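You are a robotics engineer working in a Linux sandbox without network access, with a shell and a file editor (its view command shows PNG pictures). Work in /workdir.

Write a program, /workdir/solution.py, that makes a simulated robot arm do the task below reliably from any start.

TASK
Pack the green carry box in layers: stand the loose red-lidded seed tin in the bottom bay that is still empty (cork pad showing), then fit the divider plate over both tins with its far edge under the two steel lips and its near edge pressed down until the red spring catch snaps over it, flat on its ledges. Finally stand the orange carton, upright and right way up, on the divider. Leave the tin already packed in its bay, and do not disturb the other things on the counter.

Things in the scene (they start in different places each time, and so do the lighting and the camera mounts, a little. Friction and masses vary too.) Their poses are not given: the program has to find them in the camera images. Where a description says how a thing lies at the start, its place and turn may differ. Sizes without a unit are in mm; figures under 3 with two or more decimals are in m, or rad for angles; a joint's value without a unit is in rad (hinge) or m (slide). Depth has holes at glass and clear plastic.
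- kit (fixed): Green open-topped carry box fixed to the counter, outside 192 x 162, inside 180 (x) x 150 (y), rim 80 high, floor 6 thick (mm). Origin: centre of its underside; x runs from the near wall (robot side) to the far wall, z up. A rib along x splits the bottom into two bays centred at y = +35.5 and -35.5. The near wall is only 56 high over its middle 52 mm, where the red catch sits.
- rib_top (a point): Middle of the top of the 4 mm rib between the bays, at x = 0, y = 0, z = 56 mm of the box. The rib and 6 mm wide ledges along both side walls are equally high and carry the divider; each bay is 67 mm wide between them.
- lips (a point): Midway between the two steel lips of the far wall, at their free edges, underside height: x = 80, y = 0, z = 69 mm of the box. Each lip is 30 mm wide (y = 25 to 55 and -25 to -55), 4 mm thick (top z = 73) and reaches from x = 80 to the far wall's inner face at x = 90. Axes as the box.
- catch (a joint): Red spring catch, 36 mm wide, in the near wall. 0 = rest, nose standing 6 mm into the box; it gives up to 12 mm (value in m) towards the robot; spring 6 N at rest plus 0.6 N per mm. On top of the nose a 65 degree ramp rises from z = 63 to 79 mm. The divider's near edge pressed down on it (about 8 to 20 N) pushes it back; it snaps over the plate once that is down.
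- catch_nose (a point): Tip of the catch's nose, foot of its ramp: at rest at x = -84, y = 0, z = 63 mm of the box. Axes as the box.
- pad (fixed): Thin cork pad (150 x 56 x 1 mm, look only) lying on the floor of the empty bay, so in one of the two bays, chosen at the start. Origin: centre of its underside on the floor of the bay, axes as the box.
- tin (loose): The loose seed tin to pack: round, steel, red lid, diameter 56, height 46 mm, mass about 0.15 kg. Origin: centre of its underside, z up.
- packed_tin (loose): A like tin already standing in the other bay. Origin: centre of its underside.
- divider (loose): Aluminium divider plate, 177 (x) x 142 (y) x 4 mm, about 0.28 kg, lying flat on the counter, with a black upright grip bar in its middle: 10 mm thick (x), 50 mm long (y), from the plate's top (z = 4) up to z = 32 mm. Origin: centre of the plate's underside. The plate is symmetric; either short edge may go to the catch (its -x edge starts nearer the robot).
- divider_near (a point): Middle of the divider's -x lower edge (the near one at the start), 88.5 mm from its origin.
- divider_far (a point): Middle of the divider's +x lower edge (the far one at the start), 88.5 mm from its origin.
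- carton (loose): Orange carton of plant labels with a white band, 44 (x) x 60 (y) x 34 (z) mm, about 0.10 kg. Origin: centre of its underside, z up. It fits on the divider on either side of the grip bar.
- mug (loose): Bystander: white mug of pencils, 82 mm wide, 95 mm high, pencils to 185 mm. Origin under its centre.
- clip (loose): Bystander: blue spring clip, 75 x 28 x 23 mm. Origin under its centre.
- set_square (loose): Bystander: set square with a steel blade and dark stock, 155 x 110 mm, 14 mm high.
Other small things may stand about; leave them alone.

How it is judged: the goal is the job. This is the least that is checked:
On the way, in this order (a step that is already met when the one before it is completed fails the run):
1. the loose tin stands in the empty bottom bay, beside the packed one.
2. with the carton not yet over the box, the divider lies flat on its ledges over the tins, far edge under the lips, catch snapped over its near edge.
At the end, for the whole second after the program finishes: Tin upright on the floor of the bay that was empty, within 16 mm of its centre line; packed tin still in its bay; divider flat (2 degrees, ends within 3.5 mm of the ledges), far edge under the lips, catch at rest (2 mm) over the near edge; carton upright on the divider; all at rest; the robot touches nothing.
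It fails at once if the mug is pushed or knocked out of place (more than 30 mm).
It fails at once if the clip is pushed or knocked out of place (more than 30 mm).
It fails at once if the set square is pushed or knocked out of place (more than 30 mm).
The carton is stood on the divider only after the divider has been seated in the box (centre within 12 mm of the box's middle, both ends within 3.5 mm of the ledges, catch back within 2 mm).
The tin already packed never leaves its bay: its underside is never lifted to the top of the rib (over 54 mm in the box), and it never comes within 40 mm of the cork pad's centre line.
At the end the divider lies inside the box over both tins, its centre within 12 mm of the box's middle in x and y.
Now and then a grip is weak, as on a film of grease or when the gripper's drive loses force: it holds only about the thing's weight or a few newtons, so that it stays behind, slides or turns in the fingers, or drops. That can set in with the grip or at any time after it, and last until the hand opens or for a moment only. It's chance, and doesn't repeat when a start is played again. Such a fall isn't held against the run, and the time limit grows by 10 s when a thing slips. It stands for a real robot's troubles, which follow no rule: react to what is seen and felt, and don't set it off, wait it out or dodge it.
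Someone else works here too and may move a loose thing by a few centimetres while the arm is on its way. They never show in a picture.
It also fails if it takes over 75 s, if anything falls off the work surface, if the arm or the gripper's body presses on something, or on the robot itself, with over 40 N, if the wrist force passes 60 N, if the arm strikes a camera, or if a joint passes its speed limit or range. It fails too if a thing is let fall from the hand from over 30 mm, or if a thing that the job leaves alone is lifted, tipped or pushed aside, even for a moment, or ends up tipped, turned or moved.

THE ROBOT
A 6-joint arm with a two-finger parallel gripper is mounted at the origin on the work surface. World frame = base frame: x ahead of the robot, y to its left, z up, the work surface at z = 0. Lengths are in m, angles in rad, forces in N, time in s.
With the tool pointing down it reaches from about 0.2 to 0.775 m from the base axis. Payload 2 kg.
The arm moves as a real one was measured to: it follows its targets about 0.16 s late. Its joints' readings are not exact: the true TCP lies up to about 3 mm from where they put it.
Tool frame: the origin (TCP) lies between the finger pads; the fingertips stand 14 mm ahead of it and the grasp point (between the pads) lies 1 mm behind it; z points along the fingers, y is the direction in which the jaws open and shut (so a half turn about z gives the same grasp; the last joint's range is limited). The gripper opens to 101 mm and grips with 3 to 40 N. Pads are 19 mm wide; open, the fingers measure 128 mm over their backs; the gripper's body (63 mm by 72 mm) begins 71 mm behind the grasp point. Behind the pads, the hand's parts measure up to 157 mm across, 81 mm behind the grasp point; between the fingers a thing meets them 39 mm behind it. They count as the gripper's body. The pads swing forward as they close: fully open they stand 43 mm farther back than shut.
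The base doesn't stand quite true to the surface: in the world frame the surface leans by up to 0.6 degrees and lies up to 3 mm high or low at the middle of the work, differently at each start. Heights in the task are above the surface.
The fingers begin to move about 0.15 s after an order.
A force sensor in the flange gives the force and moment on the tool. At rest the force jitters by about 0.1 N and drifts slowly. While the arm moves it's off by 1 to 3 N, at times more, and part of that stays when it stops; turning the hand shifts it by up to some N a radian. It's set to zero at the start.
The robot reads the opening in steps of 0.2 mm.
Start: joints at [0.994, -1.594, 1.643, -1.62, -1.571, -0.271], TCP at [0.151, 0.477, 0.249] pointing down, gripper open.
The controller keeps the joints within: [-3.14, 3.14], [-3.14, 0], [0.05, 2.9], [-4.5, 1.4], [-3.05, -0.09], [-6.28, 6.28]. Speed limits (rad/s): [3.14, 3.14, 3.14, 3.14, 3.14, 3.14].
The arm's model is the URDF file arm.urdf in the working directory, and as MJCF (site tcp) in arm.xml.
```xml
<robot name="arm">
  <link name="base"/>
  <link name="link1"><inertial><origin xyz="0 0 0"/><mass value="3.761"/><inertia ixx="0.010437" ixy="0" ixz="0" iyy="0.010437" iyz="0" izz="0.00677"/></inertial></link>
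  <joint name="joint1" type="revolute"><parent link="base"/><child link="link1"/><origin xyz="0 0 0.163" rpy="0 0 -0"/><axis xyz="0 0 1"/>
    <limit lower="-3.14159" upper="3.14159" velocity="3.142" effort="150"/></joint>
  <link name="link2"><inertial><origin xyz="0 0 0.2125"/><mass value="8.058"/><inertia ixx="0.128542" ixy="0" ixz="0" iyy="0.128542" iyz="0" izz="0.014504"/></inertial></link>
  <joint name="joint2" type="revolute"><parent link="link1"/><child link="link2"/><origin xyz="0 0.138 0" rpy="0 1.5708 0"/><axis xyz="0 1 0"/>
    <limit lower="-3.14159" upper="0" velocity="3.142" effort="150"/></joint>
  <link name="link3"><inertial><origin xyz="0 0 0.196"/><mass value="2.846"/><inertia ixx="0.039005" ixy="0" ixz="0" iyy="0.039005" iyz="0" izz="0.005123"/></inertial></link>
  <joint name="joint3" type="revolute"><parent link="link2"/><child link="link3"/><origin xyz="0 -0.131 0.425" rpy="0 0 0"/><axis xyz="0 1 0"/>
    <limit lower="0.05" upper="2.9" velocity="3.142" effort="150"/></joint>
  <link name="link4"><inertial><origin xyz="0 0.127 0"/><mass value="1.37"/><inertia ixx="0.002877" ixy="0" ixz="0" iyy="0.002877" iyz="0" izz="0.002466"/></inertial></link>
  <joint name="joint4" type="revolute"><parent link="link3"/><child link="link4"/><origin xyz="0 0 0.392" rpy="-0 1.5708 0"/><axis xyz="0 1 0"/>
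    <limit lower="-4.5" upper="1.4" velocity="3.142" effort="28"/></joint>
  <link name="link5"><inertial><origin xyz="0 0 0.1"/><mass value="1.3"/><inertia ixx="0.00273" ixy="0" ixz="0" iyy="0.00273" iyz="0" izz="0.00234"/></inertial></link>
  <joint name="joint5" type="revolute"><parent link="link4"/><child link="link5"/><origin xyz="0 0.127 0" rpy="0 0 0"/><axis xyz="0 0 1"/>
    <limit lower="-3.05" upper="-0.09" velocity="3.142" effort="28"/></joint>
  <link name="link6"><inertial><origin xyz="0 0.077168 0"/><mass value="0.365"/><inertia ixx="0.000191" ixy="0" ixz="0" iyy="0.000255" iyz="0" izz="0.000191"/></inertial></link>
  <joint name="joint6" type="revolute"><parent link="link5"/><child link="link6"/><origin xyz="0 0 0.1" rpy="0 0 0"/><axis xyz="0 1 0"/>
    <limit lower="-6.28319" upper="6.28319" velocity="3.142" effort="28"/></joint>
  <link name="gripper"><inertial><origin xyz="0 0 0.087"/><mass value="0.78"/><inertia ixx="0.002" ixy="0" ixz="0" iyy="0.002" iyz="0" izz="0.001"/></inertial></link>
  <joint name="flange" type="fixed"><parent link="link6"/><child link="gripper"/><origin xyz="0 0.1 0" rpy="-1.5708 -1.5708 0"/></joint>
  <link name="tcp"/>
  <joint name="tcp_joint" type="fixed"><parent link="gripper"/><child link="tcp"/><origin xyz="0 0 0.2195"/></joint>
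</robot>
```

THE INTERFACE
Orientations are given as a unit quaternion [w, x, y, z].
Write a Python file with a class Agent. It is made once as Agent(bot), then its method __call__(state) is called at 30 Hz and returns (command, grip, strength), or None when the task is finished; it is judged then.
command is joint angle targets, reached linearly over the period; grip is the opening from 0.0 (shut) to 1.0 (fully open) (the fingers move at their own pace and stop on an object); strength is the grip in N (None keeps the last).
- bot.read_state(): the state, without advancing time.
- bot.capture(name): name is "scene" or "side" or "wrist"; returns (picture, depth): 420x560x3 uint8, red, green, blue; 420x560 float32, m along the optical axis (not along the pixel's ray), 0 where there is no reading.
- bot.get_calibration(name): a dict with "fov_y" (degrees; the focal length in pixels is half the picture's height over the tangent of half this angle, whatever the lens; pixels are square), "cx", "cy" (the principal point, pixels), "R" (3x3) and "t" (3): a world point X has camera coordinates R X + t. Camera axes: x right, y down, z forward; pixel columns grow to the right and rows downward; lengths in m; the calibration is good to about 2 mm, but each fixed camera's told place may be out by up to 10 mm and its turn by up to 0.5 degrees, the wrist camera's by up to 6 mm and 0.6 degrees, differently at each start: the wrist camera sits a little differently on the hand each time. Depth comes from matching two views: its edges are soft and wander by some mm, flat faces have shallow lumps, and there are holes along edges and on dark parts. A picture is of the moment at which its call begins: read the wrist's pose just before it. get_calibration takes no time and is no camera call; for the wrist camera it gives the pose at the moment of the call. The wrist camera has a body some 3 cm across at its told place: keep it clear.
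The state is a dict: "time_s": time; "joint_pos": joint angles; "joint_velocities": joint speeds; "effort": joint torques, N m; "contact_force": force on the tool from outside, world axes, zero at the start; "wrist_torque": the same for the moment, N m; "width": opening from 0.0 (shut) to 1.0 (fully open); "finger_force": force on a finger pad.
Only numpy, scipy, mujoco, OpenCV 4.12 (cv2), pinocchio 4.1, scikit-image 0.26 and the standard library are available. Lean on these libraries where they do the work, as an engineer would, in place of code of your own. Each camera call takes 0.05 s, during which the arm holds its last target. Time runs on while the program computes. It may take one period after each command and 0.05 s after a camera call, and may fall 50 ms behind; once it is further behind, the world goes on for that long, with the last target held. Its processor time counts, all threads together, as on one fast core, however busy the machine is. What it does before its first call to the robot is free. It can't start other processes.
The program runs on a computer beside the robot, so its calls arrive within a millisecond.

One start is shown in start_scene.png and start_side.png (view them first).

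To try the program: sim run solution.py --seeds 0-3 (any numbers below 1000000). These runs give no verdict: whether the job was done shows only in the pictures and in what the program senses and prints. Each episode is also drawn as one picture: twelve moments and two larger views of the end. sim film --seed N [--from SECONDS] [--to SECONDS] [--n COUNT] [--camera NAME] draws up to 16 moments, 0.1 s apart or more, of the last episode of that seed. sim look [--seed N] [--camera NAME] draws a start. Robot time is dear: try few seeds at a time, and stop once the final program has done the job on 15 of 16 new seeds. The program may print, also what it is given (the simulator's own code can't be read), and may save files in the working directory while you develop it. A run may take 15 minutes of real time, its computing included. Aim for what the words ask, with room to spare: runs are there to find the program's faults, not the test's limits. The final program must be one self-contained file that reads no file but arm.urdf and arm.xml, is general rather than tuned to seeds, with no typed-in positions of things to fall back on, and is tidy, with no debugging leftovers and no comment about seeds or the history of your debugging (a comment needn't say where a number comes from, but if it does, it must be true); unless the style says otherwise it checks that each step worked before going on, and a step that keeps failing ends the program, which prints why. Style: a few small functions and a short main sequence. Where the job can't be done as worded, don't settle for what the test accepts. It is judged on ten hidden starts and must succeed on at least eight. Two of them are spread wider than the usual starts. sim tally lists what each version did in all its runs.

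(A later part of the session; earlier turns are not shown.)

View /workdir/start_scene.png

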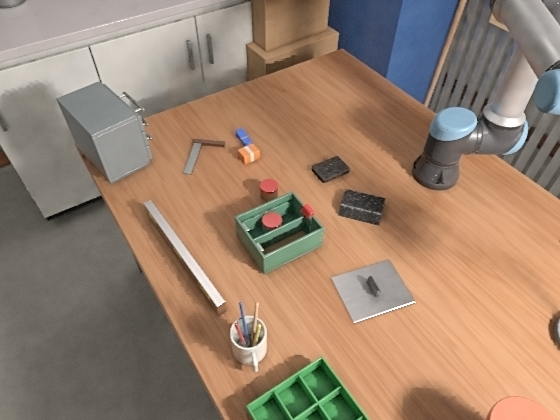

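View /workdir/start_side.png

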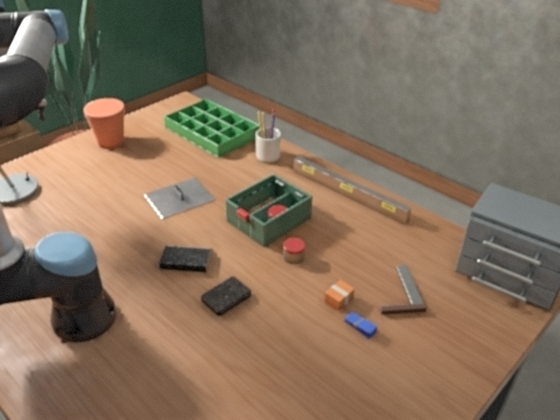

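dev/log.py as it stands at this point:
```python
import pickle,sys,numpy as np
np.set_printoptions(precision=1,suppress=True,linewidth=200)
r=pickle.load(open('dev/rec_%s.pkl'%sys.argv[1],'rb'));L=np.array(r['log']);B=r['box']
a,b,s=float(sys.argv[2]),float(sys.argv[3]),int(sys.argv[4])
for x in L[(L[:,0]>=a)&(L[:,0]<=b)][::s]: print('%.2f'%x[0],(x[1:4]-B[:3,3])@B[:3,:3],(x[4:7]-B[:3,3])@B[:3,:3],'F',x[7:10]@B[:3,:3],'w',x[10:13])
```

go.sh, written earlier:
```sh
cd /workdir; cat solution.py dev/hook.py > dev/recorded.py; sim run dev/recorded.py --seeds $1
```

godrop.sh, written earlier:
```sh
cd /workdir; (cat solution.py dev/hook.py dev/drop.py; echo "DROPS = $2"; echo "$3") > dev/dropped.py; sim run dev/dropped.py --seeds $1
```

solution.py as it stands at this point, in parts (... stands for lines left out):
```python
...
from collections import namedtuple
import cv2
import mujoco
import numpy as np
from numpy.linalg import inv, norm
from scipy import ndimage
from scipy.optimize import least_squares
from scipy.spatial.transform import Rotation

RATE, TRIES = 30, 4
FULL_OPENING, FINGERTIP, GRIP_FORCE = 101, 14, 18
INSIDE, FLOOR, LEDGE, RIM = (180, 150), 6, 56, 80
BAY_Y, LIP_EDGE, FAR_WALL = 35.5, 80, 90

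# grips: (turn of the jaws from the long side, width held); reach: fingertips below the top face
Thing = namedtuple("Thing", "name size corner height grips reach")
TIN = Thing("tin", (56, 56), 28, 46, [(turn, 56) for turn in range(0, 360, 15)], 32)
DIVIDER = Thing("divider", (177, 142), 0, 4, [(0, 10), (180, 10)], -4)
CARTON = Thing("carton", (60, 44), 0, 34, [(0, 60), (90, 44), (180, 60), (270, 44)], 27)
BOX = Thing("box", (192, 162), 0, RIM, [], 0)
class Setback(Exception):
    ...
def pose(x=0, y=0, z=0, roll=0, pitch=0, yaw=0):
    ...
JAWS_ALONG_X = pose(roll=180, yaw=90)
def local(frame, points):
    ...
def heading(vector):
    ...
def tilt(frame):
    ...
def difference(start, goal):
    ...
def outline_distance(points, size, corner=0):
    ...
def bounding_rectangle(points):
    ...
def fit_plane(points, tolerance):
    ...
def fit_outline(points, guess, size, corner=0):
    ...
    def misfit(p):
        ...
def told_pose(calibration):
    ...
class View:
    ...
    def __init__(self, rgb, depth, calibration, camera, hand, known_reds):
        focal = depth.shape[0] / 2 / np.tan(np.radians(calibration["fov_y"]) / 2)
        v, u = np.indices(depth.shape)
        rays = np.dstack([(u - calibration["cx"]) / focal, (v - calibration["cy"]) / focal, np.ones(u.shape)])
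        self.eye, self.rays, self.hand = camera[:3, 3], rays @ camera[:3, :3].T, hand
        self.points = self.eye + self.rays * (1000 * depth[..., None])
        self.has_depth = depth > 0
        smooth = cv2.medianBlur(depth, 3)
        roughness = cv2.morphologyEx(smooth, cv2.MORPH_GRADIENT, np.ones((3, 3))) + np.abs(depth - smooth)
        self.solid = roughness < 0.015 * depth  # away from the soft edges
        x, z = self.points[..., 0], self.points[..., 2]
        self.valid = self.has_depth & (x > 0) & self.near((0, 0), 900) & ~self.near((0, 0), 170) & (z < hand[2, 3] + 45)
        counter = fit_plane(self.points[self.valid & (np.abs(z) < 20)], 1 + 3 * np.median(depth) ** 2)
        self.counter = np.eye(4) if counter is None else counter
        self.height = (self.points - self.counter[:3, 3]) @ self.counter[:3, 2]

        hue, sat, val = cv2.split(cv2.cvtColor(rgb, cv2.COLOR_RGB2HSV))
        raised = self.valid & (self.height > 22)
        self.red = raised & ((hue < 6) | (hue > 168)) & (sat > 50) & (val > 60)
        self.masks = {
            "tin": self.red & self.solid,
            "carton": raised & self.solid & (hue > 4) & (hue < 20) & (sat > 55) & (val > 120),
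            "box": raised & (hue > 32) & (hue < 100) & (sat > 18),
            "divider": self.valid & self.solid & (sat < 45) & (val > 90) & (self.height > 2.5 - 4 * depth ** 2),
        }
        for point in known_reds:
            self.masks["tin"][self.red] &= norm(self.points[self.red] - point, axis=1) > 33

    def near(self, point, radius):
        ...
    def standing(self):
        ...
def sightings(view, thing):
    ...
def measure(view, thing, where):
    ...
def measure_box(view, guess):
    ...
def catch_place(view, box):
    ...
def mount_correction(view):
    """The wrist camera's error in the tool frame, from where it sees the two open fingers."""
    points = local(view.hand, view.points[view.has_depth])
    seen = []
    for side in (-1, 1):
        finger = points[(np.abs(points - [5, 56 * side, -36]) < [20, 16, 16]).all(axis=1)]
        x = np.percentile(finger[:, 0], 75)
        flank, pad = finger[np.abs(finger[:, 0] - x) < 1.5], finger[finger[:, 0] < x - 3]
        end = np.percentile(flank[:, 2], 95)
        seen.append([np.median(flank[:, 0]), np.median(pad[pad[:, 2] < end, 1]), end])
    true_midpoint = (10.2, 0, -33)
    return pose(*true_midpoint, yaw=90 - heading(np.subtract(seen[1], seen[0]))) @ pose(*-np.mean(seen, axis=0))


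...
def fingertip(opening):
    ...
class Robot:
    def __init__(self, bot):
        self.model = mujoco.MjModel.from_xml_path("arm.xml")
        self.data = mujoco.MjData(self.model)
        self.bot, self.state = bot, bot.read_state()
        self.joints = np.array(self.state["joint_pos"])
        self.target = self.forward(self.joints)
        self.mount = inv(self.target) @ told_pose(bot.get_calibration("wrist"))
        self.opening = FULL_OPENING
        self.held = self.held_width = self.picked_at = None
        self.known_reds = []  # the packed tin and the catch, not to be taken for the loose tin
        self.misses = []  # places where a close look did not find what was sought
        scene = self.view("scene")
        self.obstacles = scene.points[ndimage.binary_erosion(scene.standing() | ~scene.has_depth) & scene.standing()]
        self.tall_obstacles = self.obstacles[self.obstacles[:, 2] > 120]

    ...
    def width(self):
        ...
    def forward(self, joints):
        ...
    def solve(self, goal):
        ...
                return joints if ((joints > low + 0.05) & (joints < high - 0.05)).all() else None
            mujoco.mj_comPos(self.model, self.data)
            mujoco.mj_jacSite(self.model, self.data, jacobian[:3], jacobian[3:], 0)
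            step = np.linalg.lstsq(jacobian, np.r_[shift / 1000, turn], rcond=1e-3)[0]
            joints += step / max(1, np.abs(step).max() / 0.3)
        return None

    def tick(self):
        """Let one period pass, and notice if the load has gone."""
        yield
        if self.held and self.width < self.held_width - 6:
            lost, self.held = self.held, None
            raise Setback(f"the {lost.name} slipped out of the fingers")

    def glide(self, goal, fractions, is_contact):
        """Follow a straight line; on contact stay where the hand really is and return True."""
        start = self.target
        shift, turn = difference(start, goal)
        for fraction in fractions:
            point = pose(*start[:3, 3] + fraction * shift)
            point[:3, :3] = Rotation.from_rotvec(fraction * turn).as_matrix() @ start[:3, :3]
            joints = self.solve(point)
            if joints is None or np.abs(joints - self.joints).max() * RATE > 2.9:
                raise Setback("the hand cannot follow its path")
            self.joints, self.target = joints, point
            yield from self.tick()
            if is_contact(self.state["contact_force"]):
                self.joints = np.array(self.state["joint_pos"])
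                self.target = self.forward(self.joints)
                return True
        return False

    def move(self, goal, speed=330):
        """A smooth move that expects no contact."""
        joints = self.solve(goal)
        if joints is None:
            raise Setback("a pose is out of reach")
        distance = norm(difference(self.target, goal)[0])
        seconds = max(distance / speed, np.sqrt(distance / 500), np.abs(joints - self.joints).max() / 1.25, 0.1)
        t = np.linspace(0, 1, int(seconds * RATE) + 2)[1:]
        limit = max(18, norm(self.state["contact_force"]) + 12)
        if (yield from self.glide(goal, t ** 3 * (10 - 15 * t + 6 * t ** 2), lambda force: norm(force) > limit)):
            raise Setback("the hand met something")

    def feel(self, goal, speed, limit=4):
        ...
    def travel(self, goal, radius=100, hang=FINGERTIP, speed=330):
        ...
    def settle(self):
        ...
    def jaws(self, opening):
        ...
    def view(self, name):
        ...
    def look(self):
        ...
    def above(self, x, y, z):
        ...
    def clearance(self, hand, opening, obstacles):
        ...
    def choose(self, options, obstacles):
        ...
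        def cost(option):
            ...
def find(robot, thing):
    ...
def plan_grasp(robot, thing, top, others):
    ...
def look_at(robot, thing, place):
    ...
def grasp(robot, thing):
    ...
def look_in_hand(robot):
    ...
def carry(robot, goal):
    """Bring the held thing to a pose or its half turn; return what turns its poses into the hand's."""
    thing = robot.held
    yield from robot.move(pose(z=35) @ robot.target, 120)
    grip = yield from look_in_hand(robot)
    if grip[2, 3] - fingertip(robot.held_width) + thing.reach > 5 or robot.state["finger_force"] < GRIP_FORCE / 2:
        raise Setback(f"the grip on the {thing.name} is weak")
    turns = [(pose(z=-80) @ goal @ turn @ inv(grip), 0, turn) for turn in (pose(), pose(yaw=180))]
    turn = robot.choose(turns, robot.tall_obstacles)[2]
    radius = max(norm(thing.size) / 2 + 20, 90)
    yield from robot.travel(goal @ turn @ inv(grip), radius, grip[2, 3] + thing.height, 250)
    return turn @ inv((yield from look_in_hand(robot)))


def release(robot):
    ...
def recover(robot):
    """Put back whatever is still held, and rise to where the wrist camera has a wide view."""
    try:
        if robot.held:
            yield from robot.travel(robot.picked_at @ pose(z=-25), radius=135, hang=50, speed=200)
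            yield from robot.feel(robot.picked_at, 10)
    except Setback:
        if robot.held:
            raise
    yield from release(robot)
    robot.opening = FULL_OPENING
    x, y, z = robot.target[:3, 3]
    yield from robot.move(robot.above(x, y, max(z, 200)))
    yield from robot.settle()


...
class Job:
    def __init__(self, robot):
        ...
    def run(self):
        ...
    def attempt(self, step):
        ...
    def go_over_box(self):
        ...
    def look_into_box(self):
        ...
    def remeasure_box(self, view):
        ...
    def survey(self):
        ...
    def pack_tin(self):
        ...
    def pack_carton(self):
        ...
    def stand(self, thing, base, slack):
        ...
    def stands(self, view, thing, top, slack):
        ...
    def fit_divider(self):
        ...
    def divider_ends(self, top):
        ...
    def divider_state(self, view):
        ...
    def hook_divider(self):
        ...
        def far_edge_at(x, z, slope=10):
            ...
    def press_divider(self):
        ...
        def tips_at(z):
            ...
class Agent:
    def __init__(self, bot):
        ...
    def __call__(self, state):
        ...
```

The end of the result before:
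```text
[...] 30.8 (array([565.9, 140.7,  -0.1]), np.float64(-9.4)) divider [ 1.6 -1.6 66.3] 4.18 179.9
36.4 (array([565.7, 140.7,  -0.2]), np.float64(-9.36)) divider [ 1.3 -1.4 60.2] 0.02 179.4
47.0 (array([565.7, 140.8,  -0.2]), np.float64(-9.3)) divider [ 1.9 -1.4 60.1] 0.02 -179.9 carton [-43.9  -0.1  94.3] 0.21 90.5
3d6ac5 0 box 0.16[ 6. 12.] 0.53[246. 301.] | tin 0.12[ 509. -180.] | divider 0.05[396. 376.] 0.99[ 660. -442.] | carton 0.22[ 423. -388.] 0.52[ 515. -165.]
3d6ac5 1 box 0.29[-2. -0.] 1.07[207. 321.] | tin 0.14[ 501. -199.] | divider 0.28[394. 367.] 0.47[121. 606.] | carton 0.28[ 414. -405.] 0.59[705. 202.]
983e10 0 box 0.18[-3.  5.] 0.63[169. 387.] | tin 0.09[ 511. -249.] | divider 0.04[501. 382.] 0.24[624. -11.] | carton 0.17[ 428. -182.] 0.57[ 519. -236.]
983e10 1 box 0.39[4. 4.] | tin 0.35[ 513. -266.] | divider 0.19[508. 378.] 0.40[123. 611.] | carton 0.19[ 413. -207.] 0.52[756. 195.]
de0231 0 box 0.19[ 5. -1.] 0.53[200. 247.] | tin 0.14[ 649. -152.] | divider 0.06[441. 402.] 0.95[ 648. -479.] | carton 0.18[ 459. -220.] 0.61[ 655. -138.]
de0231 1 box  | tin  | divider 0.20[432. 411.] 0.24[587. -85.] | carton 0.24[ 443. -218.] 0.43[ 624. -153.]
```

```bash
cd /workdir && sed -i 's/GRIP_FORCE = 101, 14, 18/GRIP_FORCE = 101, 14, 15/' solution.py && bash dev/go.sh 16,19,22,25,31,32 | grep -v drawn
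```

```text
seed 16: ran (43.83 s, 1.75 s of it while the program computed)
  peaks (forces smoothed over 0.04 s; joint_speed as a share of its limit): {'wrist_N': 10.2, 'joint_speed': 0.71}; upsets: ['tin was moved 20 mm at 2.7 s']
  printed:
    26.6 hooked [-86.9  -1.   68.5] [89.6 -1.2 56. ] catch -0.4
    32.2 seated [-86.9  -0.6  56.1] [90.1 -1.6 56.4] catch 0.2
    Packed: tin in its bay, divider seated, carton on top.
    rec f85379 box [ 62  39 140  94]..[ 63  40 169  95] tin [  1 125 194  95]..[  1 129 210 100] divider [  8   6 157  95]..[ 10   7 171  99] carton [  8 118 201  73]..[  9 134 228  79]
seed 19: ran (46.03 s, 1.57 s of it while the program computed)
  peaks (forces smoothed over 0.04 s; joint_speed as a share of its limit): {'wrist_N': 8.66, 'joint_speed': 0.7}
  printed:
    27.7 hooked [-86.9  -0.2  68.4] [89.6  0.3 55.6] catch -0.1
    33.3 seated [-86.6  -0.1  55.9] [90.4  0.7 55.9] catch 0.1
    Packed: tin in its bay, divider seated, carton on top.
    rec 751b88 box [ 67  42 136  95]..[ 68  43 170  96] tin [  1 121 157  94]..[  1 128 199 100] divider [  0   1 165  97]..[  0   2 182  99] carton [  9 115 183  68]..[  9 129 221  79]
seed 22: ran (44.45 s, 1.38 s of it while the program computed)
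  peaks (forces smoothed over 0.04 s; joint_speed as a share of its limit): {'wrist_N': 7.54, 'joint_speed': 0.7}
  printed:
    26.7 hooked [-86.9   0.4  68.3] [89.6  0.8 55.6] catch 0.1
    32.2 seated [-86.8   2.   55.8] [90.2  0.8 55.7] catch -0.1
    Packed: tin in its bay, divider seated, carton on top.
    rec 9a2a92 box [ 66  47 129  94]..[ 67  49 159  95] tin [  1 104 195  96]..[  1 119 244 100] divider [ 83   7 137  95]..[ 84   7 181  98] carton [ 11 113 192  70]..[ 11 129 231  79]
seed 25: ran (45.47 s, 2.07 s of it while the program computed)
  peaks (forces smoothed over 0.04 s; joint_speed as a share of its limit): {'wrist_N': 8.08, 'joint_speed': 0.71}
  printed:
    14.4 s, fit_divider: the divider is not seen lying top up
    27.7 hooked [-87.1   0.2  68.7] [89.4  0.5 56.2] catch 0.0
    33.3 seated [-87.    0.9  56.3] [90.  0. 56.] catch 0.3
    Packed: tin in its bay, divider seated, carton on top.
    rec c2723e box [ 68  48 142  94]..[ 68  50 174  95] tin [  1 113 180  94]..[  1 125 211 100] divider [ 30   4 157  95]..[ 30   5 174  98] carton [  9 126 207  75]..[  9 135 227  79]
seed 31: ran (57.48 s, 1.56 s of it while the program computed)
  peaks (forces smoothed over 0.04 s; joint_speed as a share of its limit): {'wrist_N': 14.82, 'joint_speed': 0.71}; upsets: ['tin was moved 18 mm at 4.2 s']
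  printed:
    8.1 s, pack_tin: the tin slipped out of the fingers
    20.0 s, fit_divider: the divider is not seen lying top up
    25.8 s, fit_divider: the divider slipped out of the fingers
    40.1 hooked [-86.9  -0.   68.5] [89.7 -0.1 55.8] catch -0.2
    45.9 seated [-86.9   0.2  56. ] [90.1 -0.5 55.9] catch -0.2
    Packed: tin in its bay, divider seated, carton on top.
    rec 466acd box [ 69  45 140  94]..[ 69  46 169  96] tin [  1 126 204  96]..[  1 133 227 100] divider [  0   4 165  96]..[  0   5 174  99] carton [  9 123 215  74]..[  9 130 244  80]
seed 32: ran (51.76 s, 0.54 s of it while the program computed)
  peaks (forces smoothed over 0.04 s; joint_speed as a share of its limit): {'wrist_N': 8.16, 'joint_speed': 0.71}
  printed:
    7.5 s, pack_tin: the tin slipped out of the fingers
    20.9 s, fit_divider: the divider is not seen lying top up
    33.9 hooked [-86.9  -0.8  68.2] [89.7 -0.6 55.9] catch 0.1
    39.5 seated [-87.   -0.3  56. ] [90.  -0.7 56.1] catch 0.1
    Packed: tin in its bay, divider seated, carton on top.
    rec 59f64f box [ 68  45 139  94]..[ 68  47 171  95] tin [  1 129 183  95]..[  1 141 229 100] divider [  0   9 179  96]..[  0  10 201  99] carton [ 11 124 189  70]..[ 11 132 231  78]
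6 run
```

```bash
cd /workdir && python dev/log.py 466acd 6.9 8.2 2; echo; python dev/log.py 466acd 24.2 25.9 2; echo; python dev/log.py 59f64f 6.4 7.6 2
```

```text
6.92 [ -27.3 -174.1   18.6] [ -27.4 -174.    25.9] F [-1.2  0.3 -0.5] w [75.9 76.   0. ]
6.99 [ -27.3 -174.1   18.6] [ -27.4 -174.1   22.2] F [-1.1  0.7 -0.5] w [75.9 76.   0. ]
7.06 [ -27.3 -174.1   18.6] [ -27.5 -174.    20.1] F [-0.6  0.9 -0.1] w [75.9 76.   0. ]
7.12 [ -27.3 -174.1   18.6] [ -27.4 -174.    19.3] F [-0.5  0.8 -0.3] w [75.9 76.   0. ]
7.19 [ -27.3 -174.1   18.6] [ -27.4 -174.1   18.9] F [-0.7  0.8  0.3] w [75.9  0.   0. ]
7.26 [ -27.3 -174.1   18.6] [ -27.4 -174.1   18.7] F [-0.4  0.3  0.2] w [75.9  0.   0. ]
7.33 [ -27.3 -174.1   18.6] [ -27.3 -174.1   18.7] F [-0.7  0.7  0.4] w [75.9  0.   0. ]
7.39 [ -27.3 -174.1   18.6] [ -27.3 -174.1   18.7] F [-0.6  0.5  0.1] w [71.  0.  0.]
7.46 [ -27.3 -174.1   18.6] [ -27.3 -174.1   18.6] F [-0.6  0.5  0. ] w [62.5  0.   0. ]
7.53 [ -27.3 -174.1   18.6] [ -27.2 -174.2   18.8] F [-1.3  0.5  3.2] w [55.7  0.  15.2]
7.59 [ -27.3 -174.1   18.6] [ -27.2 -174.2   18.9] F [-0.5  0.3  2.4] w [55.7  0.  16.7]
7.66 [ -27.3 -174.1   21.3] [ -27.2 -174.2   18.9] F [-0.4  0.5  2.7] w [55.7  0.  16.7]
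7.72 [ -27.1 -174.1   32.5] [ -27.3 -174.1   19. ] F [-0.5 -0.  -1.2] w [55.7  0.  15.5]
7.79 [ -26.9 -174.1   46.3] [ -27.6 -173.9   20.9] F [-0.6  0.4 -2.7] w [55.7  0.  10.2]
7.86 [ -26.8 -174.1   53.2] [ -27.5 -173.9   27.7] F [-1.3  0.4 -2.5] w [55.7  0.   8.1]
7.92 [ -26.8 -174.1   53.6] [ -27.1 -174.    37.6] F [-0.9  0.4 -0.6] w [55.6  0.   8.7]
7.99 [ -26.8 -174.1   53.6] [ -26.7 -174.3   45.9] F [-0.9  0.8  1. ] w [55.4  0.   9.3]
8.06 [ -26.8 -174.1   53.6] [ -26.7 -174.3   50.3] F [-4.3  1.3  4.5] w [54.3  0.   3.7]
8.12 [ -26.8 -174.1   53.6] [ -25.9 -174.9   53.6] F [-3.1  0.1 15.9] w [44.6 64.4  9.8]
8.19 [ -26.8 -174.1   53.6] [ -26.1 -174.9   54.6] F [-4.1  0.4 13.4] w [42.7 64.4  9.3]

24.20 [-173.4  587.9   67.2] [-173.3  587.6   71.4] F [-2.4  0.7  0.2] w [30.1 30.   0. ]
24.27 [-173.4  587.9   62.4] [-173.4  587.8   70.1] F [-1.7  0.7  0.5] w [30.1 30.   0. ]
24.33 [-173.4  587.9   55.5] [-173.3  587.9   68.2] F [-1.9  0.5  0.6] w [30.1 30.   0. ]
24.40 [-173.4  587.9   47.3] [-173.3  587.9   64.7] F [-2.1  0.9  0.8] w [30.1 30.   0. ]
24.47 [-173.3  587.9   39.1] [-173.2  588.    59.3] F [-2.6  1.1  1.2] w [30.1 30.   0. ]
24.53 [-173.3  587.9   32.1] [-173.2  588.    52.4] F [-2.2 -0.4  0. ] w [30.1 30.   0. ]
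24.60 [-173.3  587.9   27.4] [-173.3  588.    44.8] F [-2.4  0.5  0.3] w [30.1 30.   0. ]
24.67 [-173.3  587.9   25.2] [-173.3  587.9   37.8] F [-2.2  1.   0.4] w [30.1 30.   0. ]
24.73 [-173.3  587.9   24.8] [-173.4  587.9   32.1] F [-1.9  0.3 -0.3] w [30.1 30.   0. ]
24.80 [-173.3  587.9   24.8] [-173.3  587.8   28.3] F [-2.1 -0.1 -0.3] w [30.1 30.   0. ]
24.87 [-173.3  587.9   24.8] [-173.4  587.8   26.3] F [-1.7  0.7 -0.8] w [30.1 30.   0. ]
24.93 [-173.3  587.9   24.8] [-173.3  587.8   25.4] F [-1.8  0.8 -0.1] w [30.1 30.   0. ]
25.00 [-173.3  587.9   24.8] [-173.3  587.9   25.1] F [-1.7  0.4 -0. ] w [30.1  0.   0. ]
25.07 [-173.3  587.9   24.8] [-173.3  587.9   24.9] F [-1.9  0.7 -0.1] w [30.1  0.   0. ]
25.13 [-173.3  587.9   24.8] [-173.3  587.9   24.8] F [-2.1  0.8 -0.3] w [30.1  0.   0. ]
25.20 [-173.3  587.9   24.8] [-173.2  587.9   24.8] F [-2.1  0.8  0.1] w [24.9  0.   0. ]
25.27 [-173.3  587.9   24.8] [-173.3  587.9   24.8] F [-1.9  1.   0.1] w [16.5  0.   0. ]
25.33 [-173.3  587.9   24.8] [-173.2  587.9   24.9] F [-2.4  0.5  0.9] w [ 9.5  0.  13.4]
25.40 [-173.3  587.9   24.8] [-173.2  587.9   24.9] F [-2.1  0.8  1.3] w [ 9.5  0.  13.6]
25.47 [-173.2  587.9   27.5] [-173.2  587.9   24.9] F [-2.2  0.9  1.5] w [ 9.5  0.  13.6]
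25.53 [-173.1  587.9   38.7] [-173.3  587.9   25. ] F [-1.9  0.6 -1.7] w [ 9.5  0.  13.3]
25.60 [-172.9  587.9   52.4] [-173.5  587.7   27. ] F [-1.9  1.  -2.6] w [ 9.5  0.  12.9]
25.67 [-172.8  587.9   59.4] [-173.5  587.6   33.8] F [-2.4  1.1 -2.1] w [ 9.4  0.  12.9]
25.73 [-172.8  587.9   59.8] [-173.1  587.8   43.7] F [-2.6  1.2 -0.9] w [ 9.   0.  12.9]
25.80 [-172.8  587.9   59.8] [-172.6  588.    52. ] F [-1.6  0.9  0.5] w [ 3.3 19.3  0. ]
25.87 [-172.8  587.9   59.8] [-172.5  588.1   56.5] F [-1.9  0.7  0.3] w [ 0.  19.3  0. ]

6.41 [  16.3 -484.9   17.1] [  16.2 -484.9   20.7] F [ 0.7 -0.2  0.2] w [75.9 76.   0. ]
6.47 [  16.3 -484.9   17.1] [  16.2 -484.9   18.6] F [ 0.1 -0.3  0. ] w [75.9 76.   0. ]
6.54 [  16.3 -484.9   17.1] [  16.2 -484.9   17.8] F [-0.  -0.1  0.6] w [75.9 76.   0. ]
6.61 [  16.3 -484.9   17.1] [  16.3 -484.9   17.4] F [ 0.  -0.1  0.4] w [75.9  0.   0. ]
6.67 [  16.3 -484.9   17.1] [  16.3 -484.9   17.3] F [ 0.1 -0.2  0.7] w [75.9  0.   0. ]
6.74 [  16.3 -484.9   17.1] [  16.3 -484.9   17.2] F [ 0.4 -0.6  0.2] w [75.9  0.   0. ]
6.81 [  16.3 -484.9   17.1] [  16.3 -484.9   17.2] F [ 0.3 -0.4  0. ] w [71.  0.  0.]
6.88 [  16.3 -484.9   17.1] [  16.3 -484.9   17.1] F [ 0.1 -0.2 -0. ] w [62.5  0.   0. ]
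6.94 [  16.3 -484.9   17.1] [  16.3 -485.    17.2] F [ 1.  -1.6  1. ] w [55.6  0.  16.9]
7.01 [  16.3 -484.9   17.1] [  16.4 -485.    17.3] F [ 0.1 -0.5  2. ] w [55.6  0.  17.6]
7.08 [  16.3 -485.    19.8] [  16.4 -485.    17.3] F [ 0.1 -0.2  1.9] w [55.6  0.  17.6]
7.14 [  16.3 -485.    31. ] [  16.3 -484.9   17.4] F [ 0.5 -0.6 -1.4] w [55.6  0.  17.4]
7.21 [  16.3 -485.1   44.8] [  16.1 -484.7   19.5] F [ 0.7 -0.  -1.8] w [55.9  0.   4.2]
7.28 [  16.2 -485.1   51.7] [  16.  -484.7   26.3] F [-0.  -0.1 -1.5] w [55.9  0.   3.2]
7.34 [  16.2 -485.1   52.1] [  16.2 -485.    36.2] F [ 0.  -0.1  0.3] w [55.9  0.   3.1]
7.41 [  16.2 -485.1   52.1] [  16.5 -485.3   44.4] F [ 0.1 -0.7  1. ] w [55.7  0.   3.4]
7.47 [  16.2 -485.1   52.1] [  16.5 -485.3   48.9] F [-0.4  0.2  2.6] w [54.8  0.   1. ]
7.54 [  16.2 -485.1   52.1] [  16.9 -485.6   51.5] F [ 0.3 -0.5  9.4] w [46.2 62.2  4.7]
```

```bash
cd /workdir && python - <<'EOF'
s=open('solution.py').read()
def rep(a,b):
    global s
    assert s.count(a)==1,(s.count(a),a)
    s=s.replace(a,b)
rep("self.solid & (sat < 45)","self.solid & (sat < 26)")
rep('''        """Let one period pass, and notice if the load has gone."""
        yield
        if self.held and self.width < self.held_width - 6:
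            lost, self.held = self.held, None
''','''        """Let one period pass; if the load has gone, come no lower, as it lies under the fingers."""
        yield
        if self.held and self.width < self.held_width - 3:
            lost, self.held = self.held, None
            if self.target[2, 3] < self.forward(self.state["joint_pos"])[2, 3] - 2:
                self.halt()
''')
rep('''    def tick(self):''','''    def halt(self):
        """Stay where the hand really is, short of its target."""
        self.joints = np.array(self.state["joint_pos"])
        self.target = self.forward(self.joints)

    def tick(self):''')
rep('''                self.joints = np.array(self.state["joint_pos"])
                self.target = self.forward(self.joints)
                return True''','''                self.halt()
                return True''')
rep('''on contact stay where the hand really is and return True.''','''on contact halt and return True.''')
rep('''        self.joints = np.array(self.state["joint_pos"])
        self.target = self.forward(self.joints)
        self.mount =''','''        self.halt()
        self.mount =''')
rep("pose(z=35) @ robot.target, 120","pose(z=52) @ robot.target, 130")
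rep("robot.picked_at @ pose(z=-25)","robot.picked_at @ pose(z=-28)")
rep("    true_midpoint = (10.2, 0, -33)\n","    true_midpoint = (10.2, 0, -33)  # measured on this hand with half-turn views and a touch on the counter\n")
open('solution.py','w').write(s)
EOF
sed -n '/^def find/,$p' solution.py; awk 'length>120' solution.py; wc -l solution.py
bash dev/godrop.sh 34 "[('tin','r<45 and z<100',.5),('divider','r<20 and z<99 and x>-2',.1)]"
```

```text
def find(robot, thing):
    """The rough place of a thing, from the first camera that shows it well or else the best."""
    found = []
    for camera in ("wrist", "scene", "side"):
        for mismatch, place in sightings(robot.view(camera), thing):
            found.append((mismatch + 0.3 * any(norm(place - miss) < 30 for miss in robot.misses), place))
        mismatch, place = min(found, key=lambda sighting: sighting[0], default=(np.inf, None))
        if mismatch < 0.25:
            break
    if mismatch > 0.8:
        raise Setback(f"no camera shows the {thing.name} top up")
    return place


def plan_grasp(robot, thing, top, others):
    """The hand's pose, its opening and the width it will hold."""
    options = [(top @ pose(z=fingertip(width) - thing.reach, yaw=turn) @ JAWS_ALONG_X, width + spare, width)
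               for spare in (20, 10) for turn, width in thing.grips]
    hand, opening, width = robot.choose(options, others)
    if robot.clearance(hand, opening, others) < 0:
        raise Setback(f"there is no room for the fingers beside the {thing.name}")
    return hand, opening, width


def look_at(robot, thing, place):
    view = yield from robot.look()
    top = measure(view, thing, view.near(place, 70))
    if top is None or tilt(top) > 35:
        robot.misses.append(place)
        raise Setback(f"the {thing.name} is not seen lying top up")
    return top, view


def grasp(robot, thing):
    """Close the fingers on a thing, following it if it is moved meanwhile; return its pose."""
    place = find(robot, thing)
    robot.opening = FULL_OPENING
    yield from robot.travel(robot.above(*place + [0, 0, 110]))
    top, view = yield from look_at(robot, thing, place)
    points = view.points[view.standing() & view.solid & view.near(place, 170)][::4]
    others = np.r_[points[outline_distance(local(top, points), thing.size, thing.corner) > 4], robot.tall_obstacles]
    for _ in range(3):
        hand, robot.opening, _ = plan_grasp(robot, thing, top, others)
        yield from robot.travel(hand @ pose(z=-50), radius=75, hang=0)
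        place = top[:3, 3]
        top, _ = yield from look_at(robot, thing, place)
        if norm(top[:3, 3] - place) < 4:
            break
    else:
        raise Setback(f"the {thing.name} keeps moving")
    hand, opening, width = plan_grasp(robot, thing, top, others)
    yield from robot.move(hand @ pose(z=-45))
    yield from robot.jaws(opening)
    yield from robot.move(hand, 70)
    yield from robot.settle()
    yield from robot.jaws(0)
    if abs(robot.width - width) > 5:
        raise Setback(f"the fingers missed the {thing.name}")
    robot.held, robot.held_width, robot.picked_at = thing, robot.width, hand
    return top


def look_in_hand(robot):
    """The held thing's pose in the tool frame, its x axis along the jaws."""
    thing = robot.held
    view = yield from robot.look()
    past_grip = local(view.hand, view.points)[..., 2] - fingertip(robot.held_width) + thing.reach
    top = measure(view, thing, view.near(view.hand[:3, 3], 70) & (past_grip > -20) & (past_grip < 35))
    if top is None:
        raise Setback(f"the {thing.name} is not seen in the hand")
    grip = inv(view.hand) @ top
    if tilt(grip) > 15:
        raise Setback(f"the {thing.name} has turned in the fingers")
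    jaws = heading(grip[1, :3])
    return grip @ pose(yaw=jaws if thing.corner else 90 * round(jaws / 90))


def carry(robot, goal):
    """Bring the held thing to a pose or its half turn; return what turns its poses into the hand's."""
    thing = robot.held
    yield from robot.move(pose(z=52) @ robot.target, 130)
    grip = yield from look_in_hand(robot)
    if grip[2, 3] - fingertip(robot.held_width) + thing.reach > 5 or robot.state["finger_force"] < GRIP_FORCE / 2:
        raise Setback(f"the grip on the {thing.name} is weak")
    turns = [(pose(z=-80) @ goal @ turn @ inv(grip), 0, turn) for turn in (pose(), pose(yaw=180))]
    turn = robot.choose(turns, robot.tall_obstacles)[2]
    radius = max(norm(thing.size) / 2 + 20, 90)
    yield from robot.travel(goal @ turn @ inv(grip), radius, grip[2, 3] + thing.height, 250)
    return turn @ inv((yield from look_in_hand(robot)))


def release(robot):
    """Let go and back out."""
    robot.held = None
    yield from robot.jaws(min(robot.width + 16, FULL_OPENING))
    yield from robot.move(robot.target @ pose(z=-50))


def recover(robot):
    """Put back whatever is still held, and rise to where the wrist camera has a wide view."""
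    try:
        if robot.held:
            yield from robot.travel(robot.picked_at @ pose(z=-28), radius=135, hang=50, speed=200)
            yield from robot.feel(robot.picked_at, 10)
    except Setback:
        if robot.held:
            raise
    yield from release(robot)
    robot.opening = FULL_OPENING
    x, y, z = robot.target[:3, 3]
    yield from robot.move(robot.above(x, y, max(z, 200)))
    yield from robot.settle()


# ---------------------------------------------------------------- the job

class Job:
    def __init__(self, robot):
        self.robot = robot
        self.box = self.bay = self.catch_rest = None

    def run(self):
        try:
            for step in (self.survey, self.pack_tin, self.fit_divider, self.pack_carton):
                yield from self.attempt(step)
            print("Packed: tin in its bay, divider seated, carton on top.")
        except Setback as setback:
            print(f"Giving up: {setback}")

    def attempt(self, step):
        for failures in range(TRIES):
            try:
                if failures:
                    yield from recover(self.robot)
                return (yield from step())
            except Setback as setback:
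                print(f"{self.robot.state['time_s']:.1f} s, {step.__name__}: {setback}")
        raise Setback(f"{step.__name__} failed {TRIES} times")

    def go_over_box(self):
        poses = [self.box @ pose(z=185, yaw=turn) @ JAWS_ALONG_X @ pose(x=-15) for turn in (0, 180)]
        yield from self.robot.travel(self.robot.choose([(hand, 0) for hand in poses], self.robot.tall_obstacles)[0])

    def look_into_box(self):
        yield from self.go_over_box()
        view = yield from self.robot.look()
        self.remeasure_box(view)
        return view

    def remeasure_box(self, view):
        for turn in (0, -35, 35):
            box = measure_box(view, self.box @ pose(yaw=turn))
            if box is not None:
                self.box = box
                return
        raise Setback("the box's rim is not seen")

    def survey(self):
        """Find the box and its empty bay, and correct the wrist camera's mount."""
        robot = self.robot
        centre = find(robot, BOX)
        self.box = pose(*centre[:2], yaw=heading(centre))
        yield from self.go_over_box()
        robot.mount = mount_correction((yield from robot.look())) @ robot.mount
        self.remeasure_box(robot.view("wrist"))
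        view = yield from self.look_into_box()
        red = local(self.box, view.points[view.red])
        lid = red[(np.abs(red - [0, 0, FLOOR + TIN.height]) < [90, 70, 3]).all(axis=1)]
        self.catch_rest = catch_place(view, self.box)
        if len(lid) < 200 or np.isnan(self.catch_rest):
            raise Setback("the packed tin or the catch is not seen")
        self.bay = -BAY_Y * np.sign(lid[:, 1].mean())
        robot.known_reds = [(self.box @ [*point, 1])[:3] for point in (lid.mean(axis=0), (self.catch_rest, 0, 72))]

    def pack_tin(self):
        yield from self.stand(TIN, pose(0, self.bay, FLOOR), slack=(65, 10))

    def pack_carton(self):
        yield from self.stand(CARTON, pose(-45, 0, LEDGE + DIVIDER.height, yaw=90), slack=(55, 25))

    def stand(self, thing, base, slack):
        """Stand a thing on a base given in the box's frame, the jaws along the base's x."""
        robot, top = self.robot, base @ pose(z=thing.height)
        if not self.stands((yield from robot.look()), thing, top, slack):
            goal, height = self.box @ top, RIM + 20 - base[2, 3]
            yield from grasp(robot, thing)
            to_hand = yield from carry(robot, goal @ pose(z=height))
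            yield from robot.move(goal @ pose(z=height - 5) @ to_hand)
            yield from robot.move(goal @ pose(z=4) @ to_hand, 70)
            yield from robot.feel(goal @ pose(z=-3) @ to_hand, 8)
            yield from release(robot)
        if not self.stands((yield from self.look_into_box()), thing, top, slack):
            raise Setback(f"the {thing.name} does not stand in its place")

    def stands(self, view, thing, top, slack):
        """Whether a thing's top face is level, at its height and within the slack of its place."""
        seen = measure(view, thing, view.near((self.box @ top)[:3, 3], 70))
        if seen is None:
            return False
        error = inv(self.box @ top) @ seen
        return tilt(error) < 4 and (np.abs(error[:3, 3]) < [*slack, 3]).all()

    def fit_divider(self):
        state = self.divider_state((yield from self.robot.look()))
        if state is None:
            yield from self.hook_divider()
            state = self.divider_state((yield from self.look_into_box()))
        if state == "hooked":
            yield from self.press_divider()
            state = self.divider_state((yield from self.look_into_box()))
        if state != "seated":
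            raise Setback("the divider is not seated")

    def divider_ends(self, top):
        """The middles of the divider's near and far lower edges in the box's frame."""
        ends = [inv(self.box) @ top @ [side * DIVIDER.size[0] / 2, 0, -DIVIDER.height, 1] for side in (-1, 1)]
        return sorted((end[:3] for end in ends), key=lambda end: end[0])

    def divider_state(self, view):
        """'seated', 'hooked' (far edge under the lips, near edge on the catch) or None."""
        top = measure(view, DIVIDER, view.near(self.box[:3, 3], 70))
        if top is None:
            return None
        near, far = self.divider_ends(top)
        if far[0] < LIP_EDGE + 3 or far[2] > LEDGE + 5 or near[2] > RIM - 3 or max(abs(near[1]), abs(far[1])) > 8:
            return None
        flat = max(abs(near[2] - LEDGE), abs(far[2] - LEDGE)) < 2
        return "seated" if flat and abs(catch_place(view, self.box) - self.catch_rest) < 1.5 else "hooked"

    def hook_divider(self):
        """Slide the divider under the lips, far edge low, and leave its near edge on the catch."""
        robot, entry = self.robot, LIP_EDGE - 7

        def far_edge_at(x, z, slope=10):
            return self.box @ pose(x, 0, z, pitch=slope) @ pose(-DIVIDER.size[0] / 2, 0, DIVIDER.height)

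        near, far = self.divider_ends((yield from grasp(robot, DIVIDER)))
        if entry < far[0] < FAR_WALL + 3 and LEDGE - 4 < far[2] < LEDGE + 12:  # a fall left it under the lips
            back = self.box[:3, :3] @ (near - far) * (far[0] - entry) / DIVIDER.size[0]
            yield from robot.feel(pose(*back) @ robot.target, 15, limit=8)
        to_hand = yield from carry(robot, far_edge_at(entry, RIM + 20))
        yield from robot.move(far_edge_at(entry, RIM + 8) @ to_hand)
        yield from robot.move(far_edge_at(entry, LEDGE + 3.5) @ to_hand, 40)
        yield from robot.feel(far_edge_at(FAR_WALL + 2, LEDGE + 3.5) @ to_hand, 10)
        wall = self.divider_ends(robot.target @ inv(to_hand))[1][0]
        if wall < FAR_WALL - 3.5:
            yield from robot.move(far_edge_at(entry, LEDGE + 3.5) @ to_hand, 30)
            raise Setback("the divider stopped short of the far wall")
        yield from robot.move(far_edge_at(wall - 0.8, LEDGE + 2.5, 8.5) @ to_hand, 20)
        yield from robot.feel(far_edge_at(wall - 0.6, LEDGE + 1.5, 5) @ to_hand, 10)
        yield from release(robot)

    def press_divider(self):
        """Push the near edge past the catch with the shut fingertips."""
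        robot = self.robot
        turn = 180 * (robot.target[:3, 1] @ self.box[:3, 0] < 0)

        def tips_at(z):
            return self.box @ pose(-58, 0, z + FINGERTIP, yaw=turn) @ JAWS_ALONG_X

        robot.opening = 0
        yield from robot.move(tips_at(RIM + 30))
        yield from robot.jaws(0)
        yield from robot.move(tips_at(RIM - 1), 80)
        yield from robot.feel(tips_at(LEDGE + DIVIDER.height + 0.5), 6, limit=30)
        yield from robot.move(tips_at(RIM + 30))


class Agent:
    def __init__(self, bot):
        self.robot = Robot(bot)
        self.steps = Job(self.robot).run()

    def __call__(self, state):
        self.robot.state = state
        try:
            next(self.steps)
        except StopIteration:
            return None
        return self.robot.joints, self.robot.opening / FULL_OPENING, GRIP_FORCE
673 solution.py
seed 34: stopped at 10.89 s: the force at the wrist passed 60 N (10.89 s, 0.42 s of it while the program computed)
  peaks (forces smoothed over 0.04 s; joint_speed as a share of its limit): {'wrist_N': 61.82, 'joint_speed': 0.51}
  printed:
    10.5 DROP ('tin', 'r<45 and z<100', 0.5) [  0.  -36.   97.2]
    10.8 s, pack_tin: the hand met something
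    10.9 s, pack_tin: the hand met something
seed 34 drawn, picture: /workdir/pics/film_31_34.png
1 run
```

```bash
cd /workdir && sim film --seed 34 --from 10.3 --to 10.9 --n 6 --camera wrist
```

```text
picture: /workdir/pics/part_1_34.png
```

View /workdir/pics/part_1_34.png

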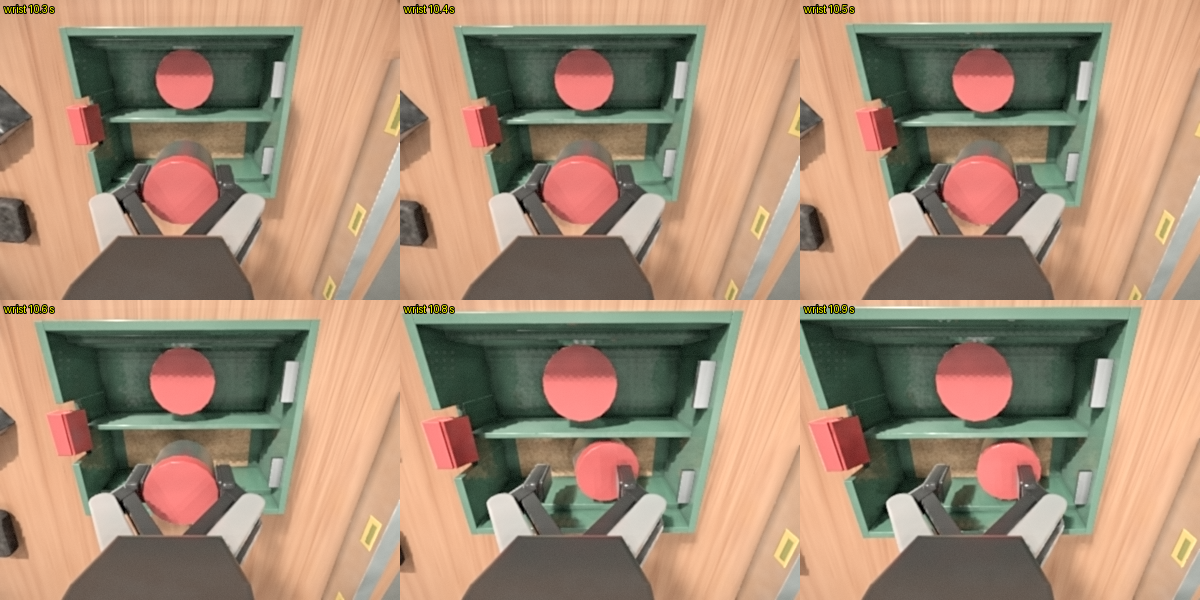

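```bash
cd /workdir && python - <<'EOF'
s=open('solution.py').read()
def rep(a,b):
    global s
    assert s.count(a)==1,(s.count(a),a)
    s=s.replace(a,b)
rep("goal @ pose(z=4) @ to_hand, 70","goal @ pose(z=4) @ to_hand, 40")
rep('''            raise Setback("the hand met something")''','''            for _ in range(RATE // 5):  # the lagging arm needs a moment to come off the contact
                yield
            raise Setback("the hand met something")''')
open('solution.py','w').write(s)
EOF
bash dev/godrop.sh 34 "[('tin','r<45 and z<88',.1),('divider','r<20 and z<99 and x>-2',.1)]"; bash dev/godrop.sh 35 "[('tin','r<45 and z<74',.1),('carton','r<260',.15)]"
```

```text
seed 34: ran (45.33 s, 2.06 s of it while the program computed)
  peaks (forces smoothed over 0.04 s; joint_speed as a share of its limit): {'wrist_N': 7.78, 'joint_speed': 0.71}
  printed:
    11.1 DROP ('tin', 'r<45 and z<88', 0.1) [  0.  -36.   86.4]
    11.4 s, pack_tin: the tin slipped out of the fingers
    24.0 DROP ('divider', 'r<20 and z<99 and x>-2', 0.1) [-1.8  0.4 95.8]
    26.9 hooked [-87.   -0.   68.6] [89.5 -0.4 55.9] catch -0.2
    32.8 seated [-87.   -0.7  56. ] [90.   0.5 56. ] catch -0.1
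    Packed: tin in its bay, divider seated, carton on top.
    rec 3b201c box [ 65  42 117  94]..[ 66  44 154  95] tin [  1 119 183  95]..[  1 133 231 100] divider [ 42   7 159  97]..[ 45   8 188  99] carton [ 10 119 195  62]..[ 10 133 217  80]
seed 34 drawn, picture: /workdir/pics/film_32_34.png
1 run
seed 35: ran (67.58 s, 2.15 s of it while the program computed)
  peaks (forces smoothed over 0.04 s; joint_speed as a share of its limit): {'wrist_N': 24.28, 'joint_speed': 0.71}; upsets: ['tin was moved 22 mm at 4.7 s']
  printed:
    12.9 DROP ('tin', 'r<45 and z<74', 0.1) [ 0.9 35.1 71.8]
    13.4 s, pack_tin: the hand met something
    43.2 hooked [-86.8  -0.5  68.8] [89.8 -0.5 55.9] catch -0.1
    49.0 seated [-87.   -0.1  56.2] [90.  -0.9 56.1] catch 0.1
    52.8 DROP ('carton', 'r<260', 0.15) [-187.6 -154.8   13.1]
    53.6 s, pack_carton: the grip on the carton is weak
    Packed: tin in its bay, divider seated, carton on top.
    rec 830f6d box [ 72  47 130  94]..[ 72  49 158  95] tin [  0 124 146  95]..[  1 134 188 100] divider [113   6 153  95]..[113   6 168  99] carton [  9 127 207  73]..[  9 134 216  80]
seed 35 drawn, picture: /workdir/pics/film_33_35.png
1 run
```

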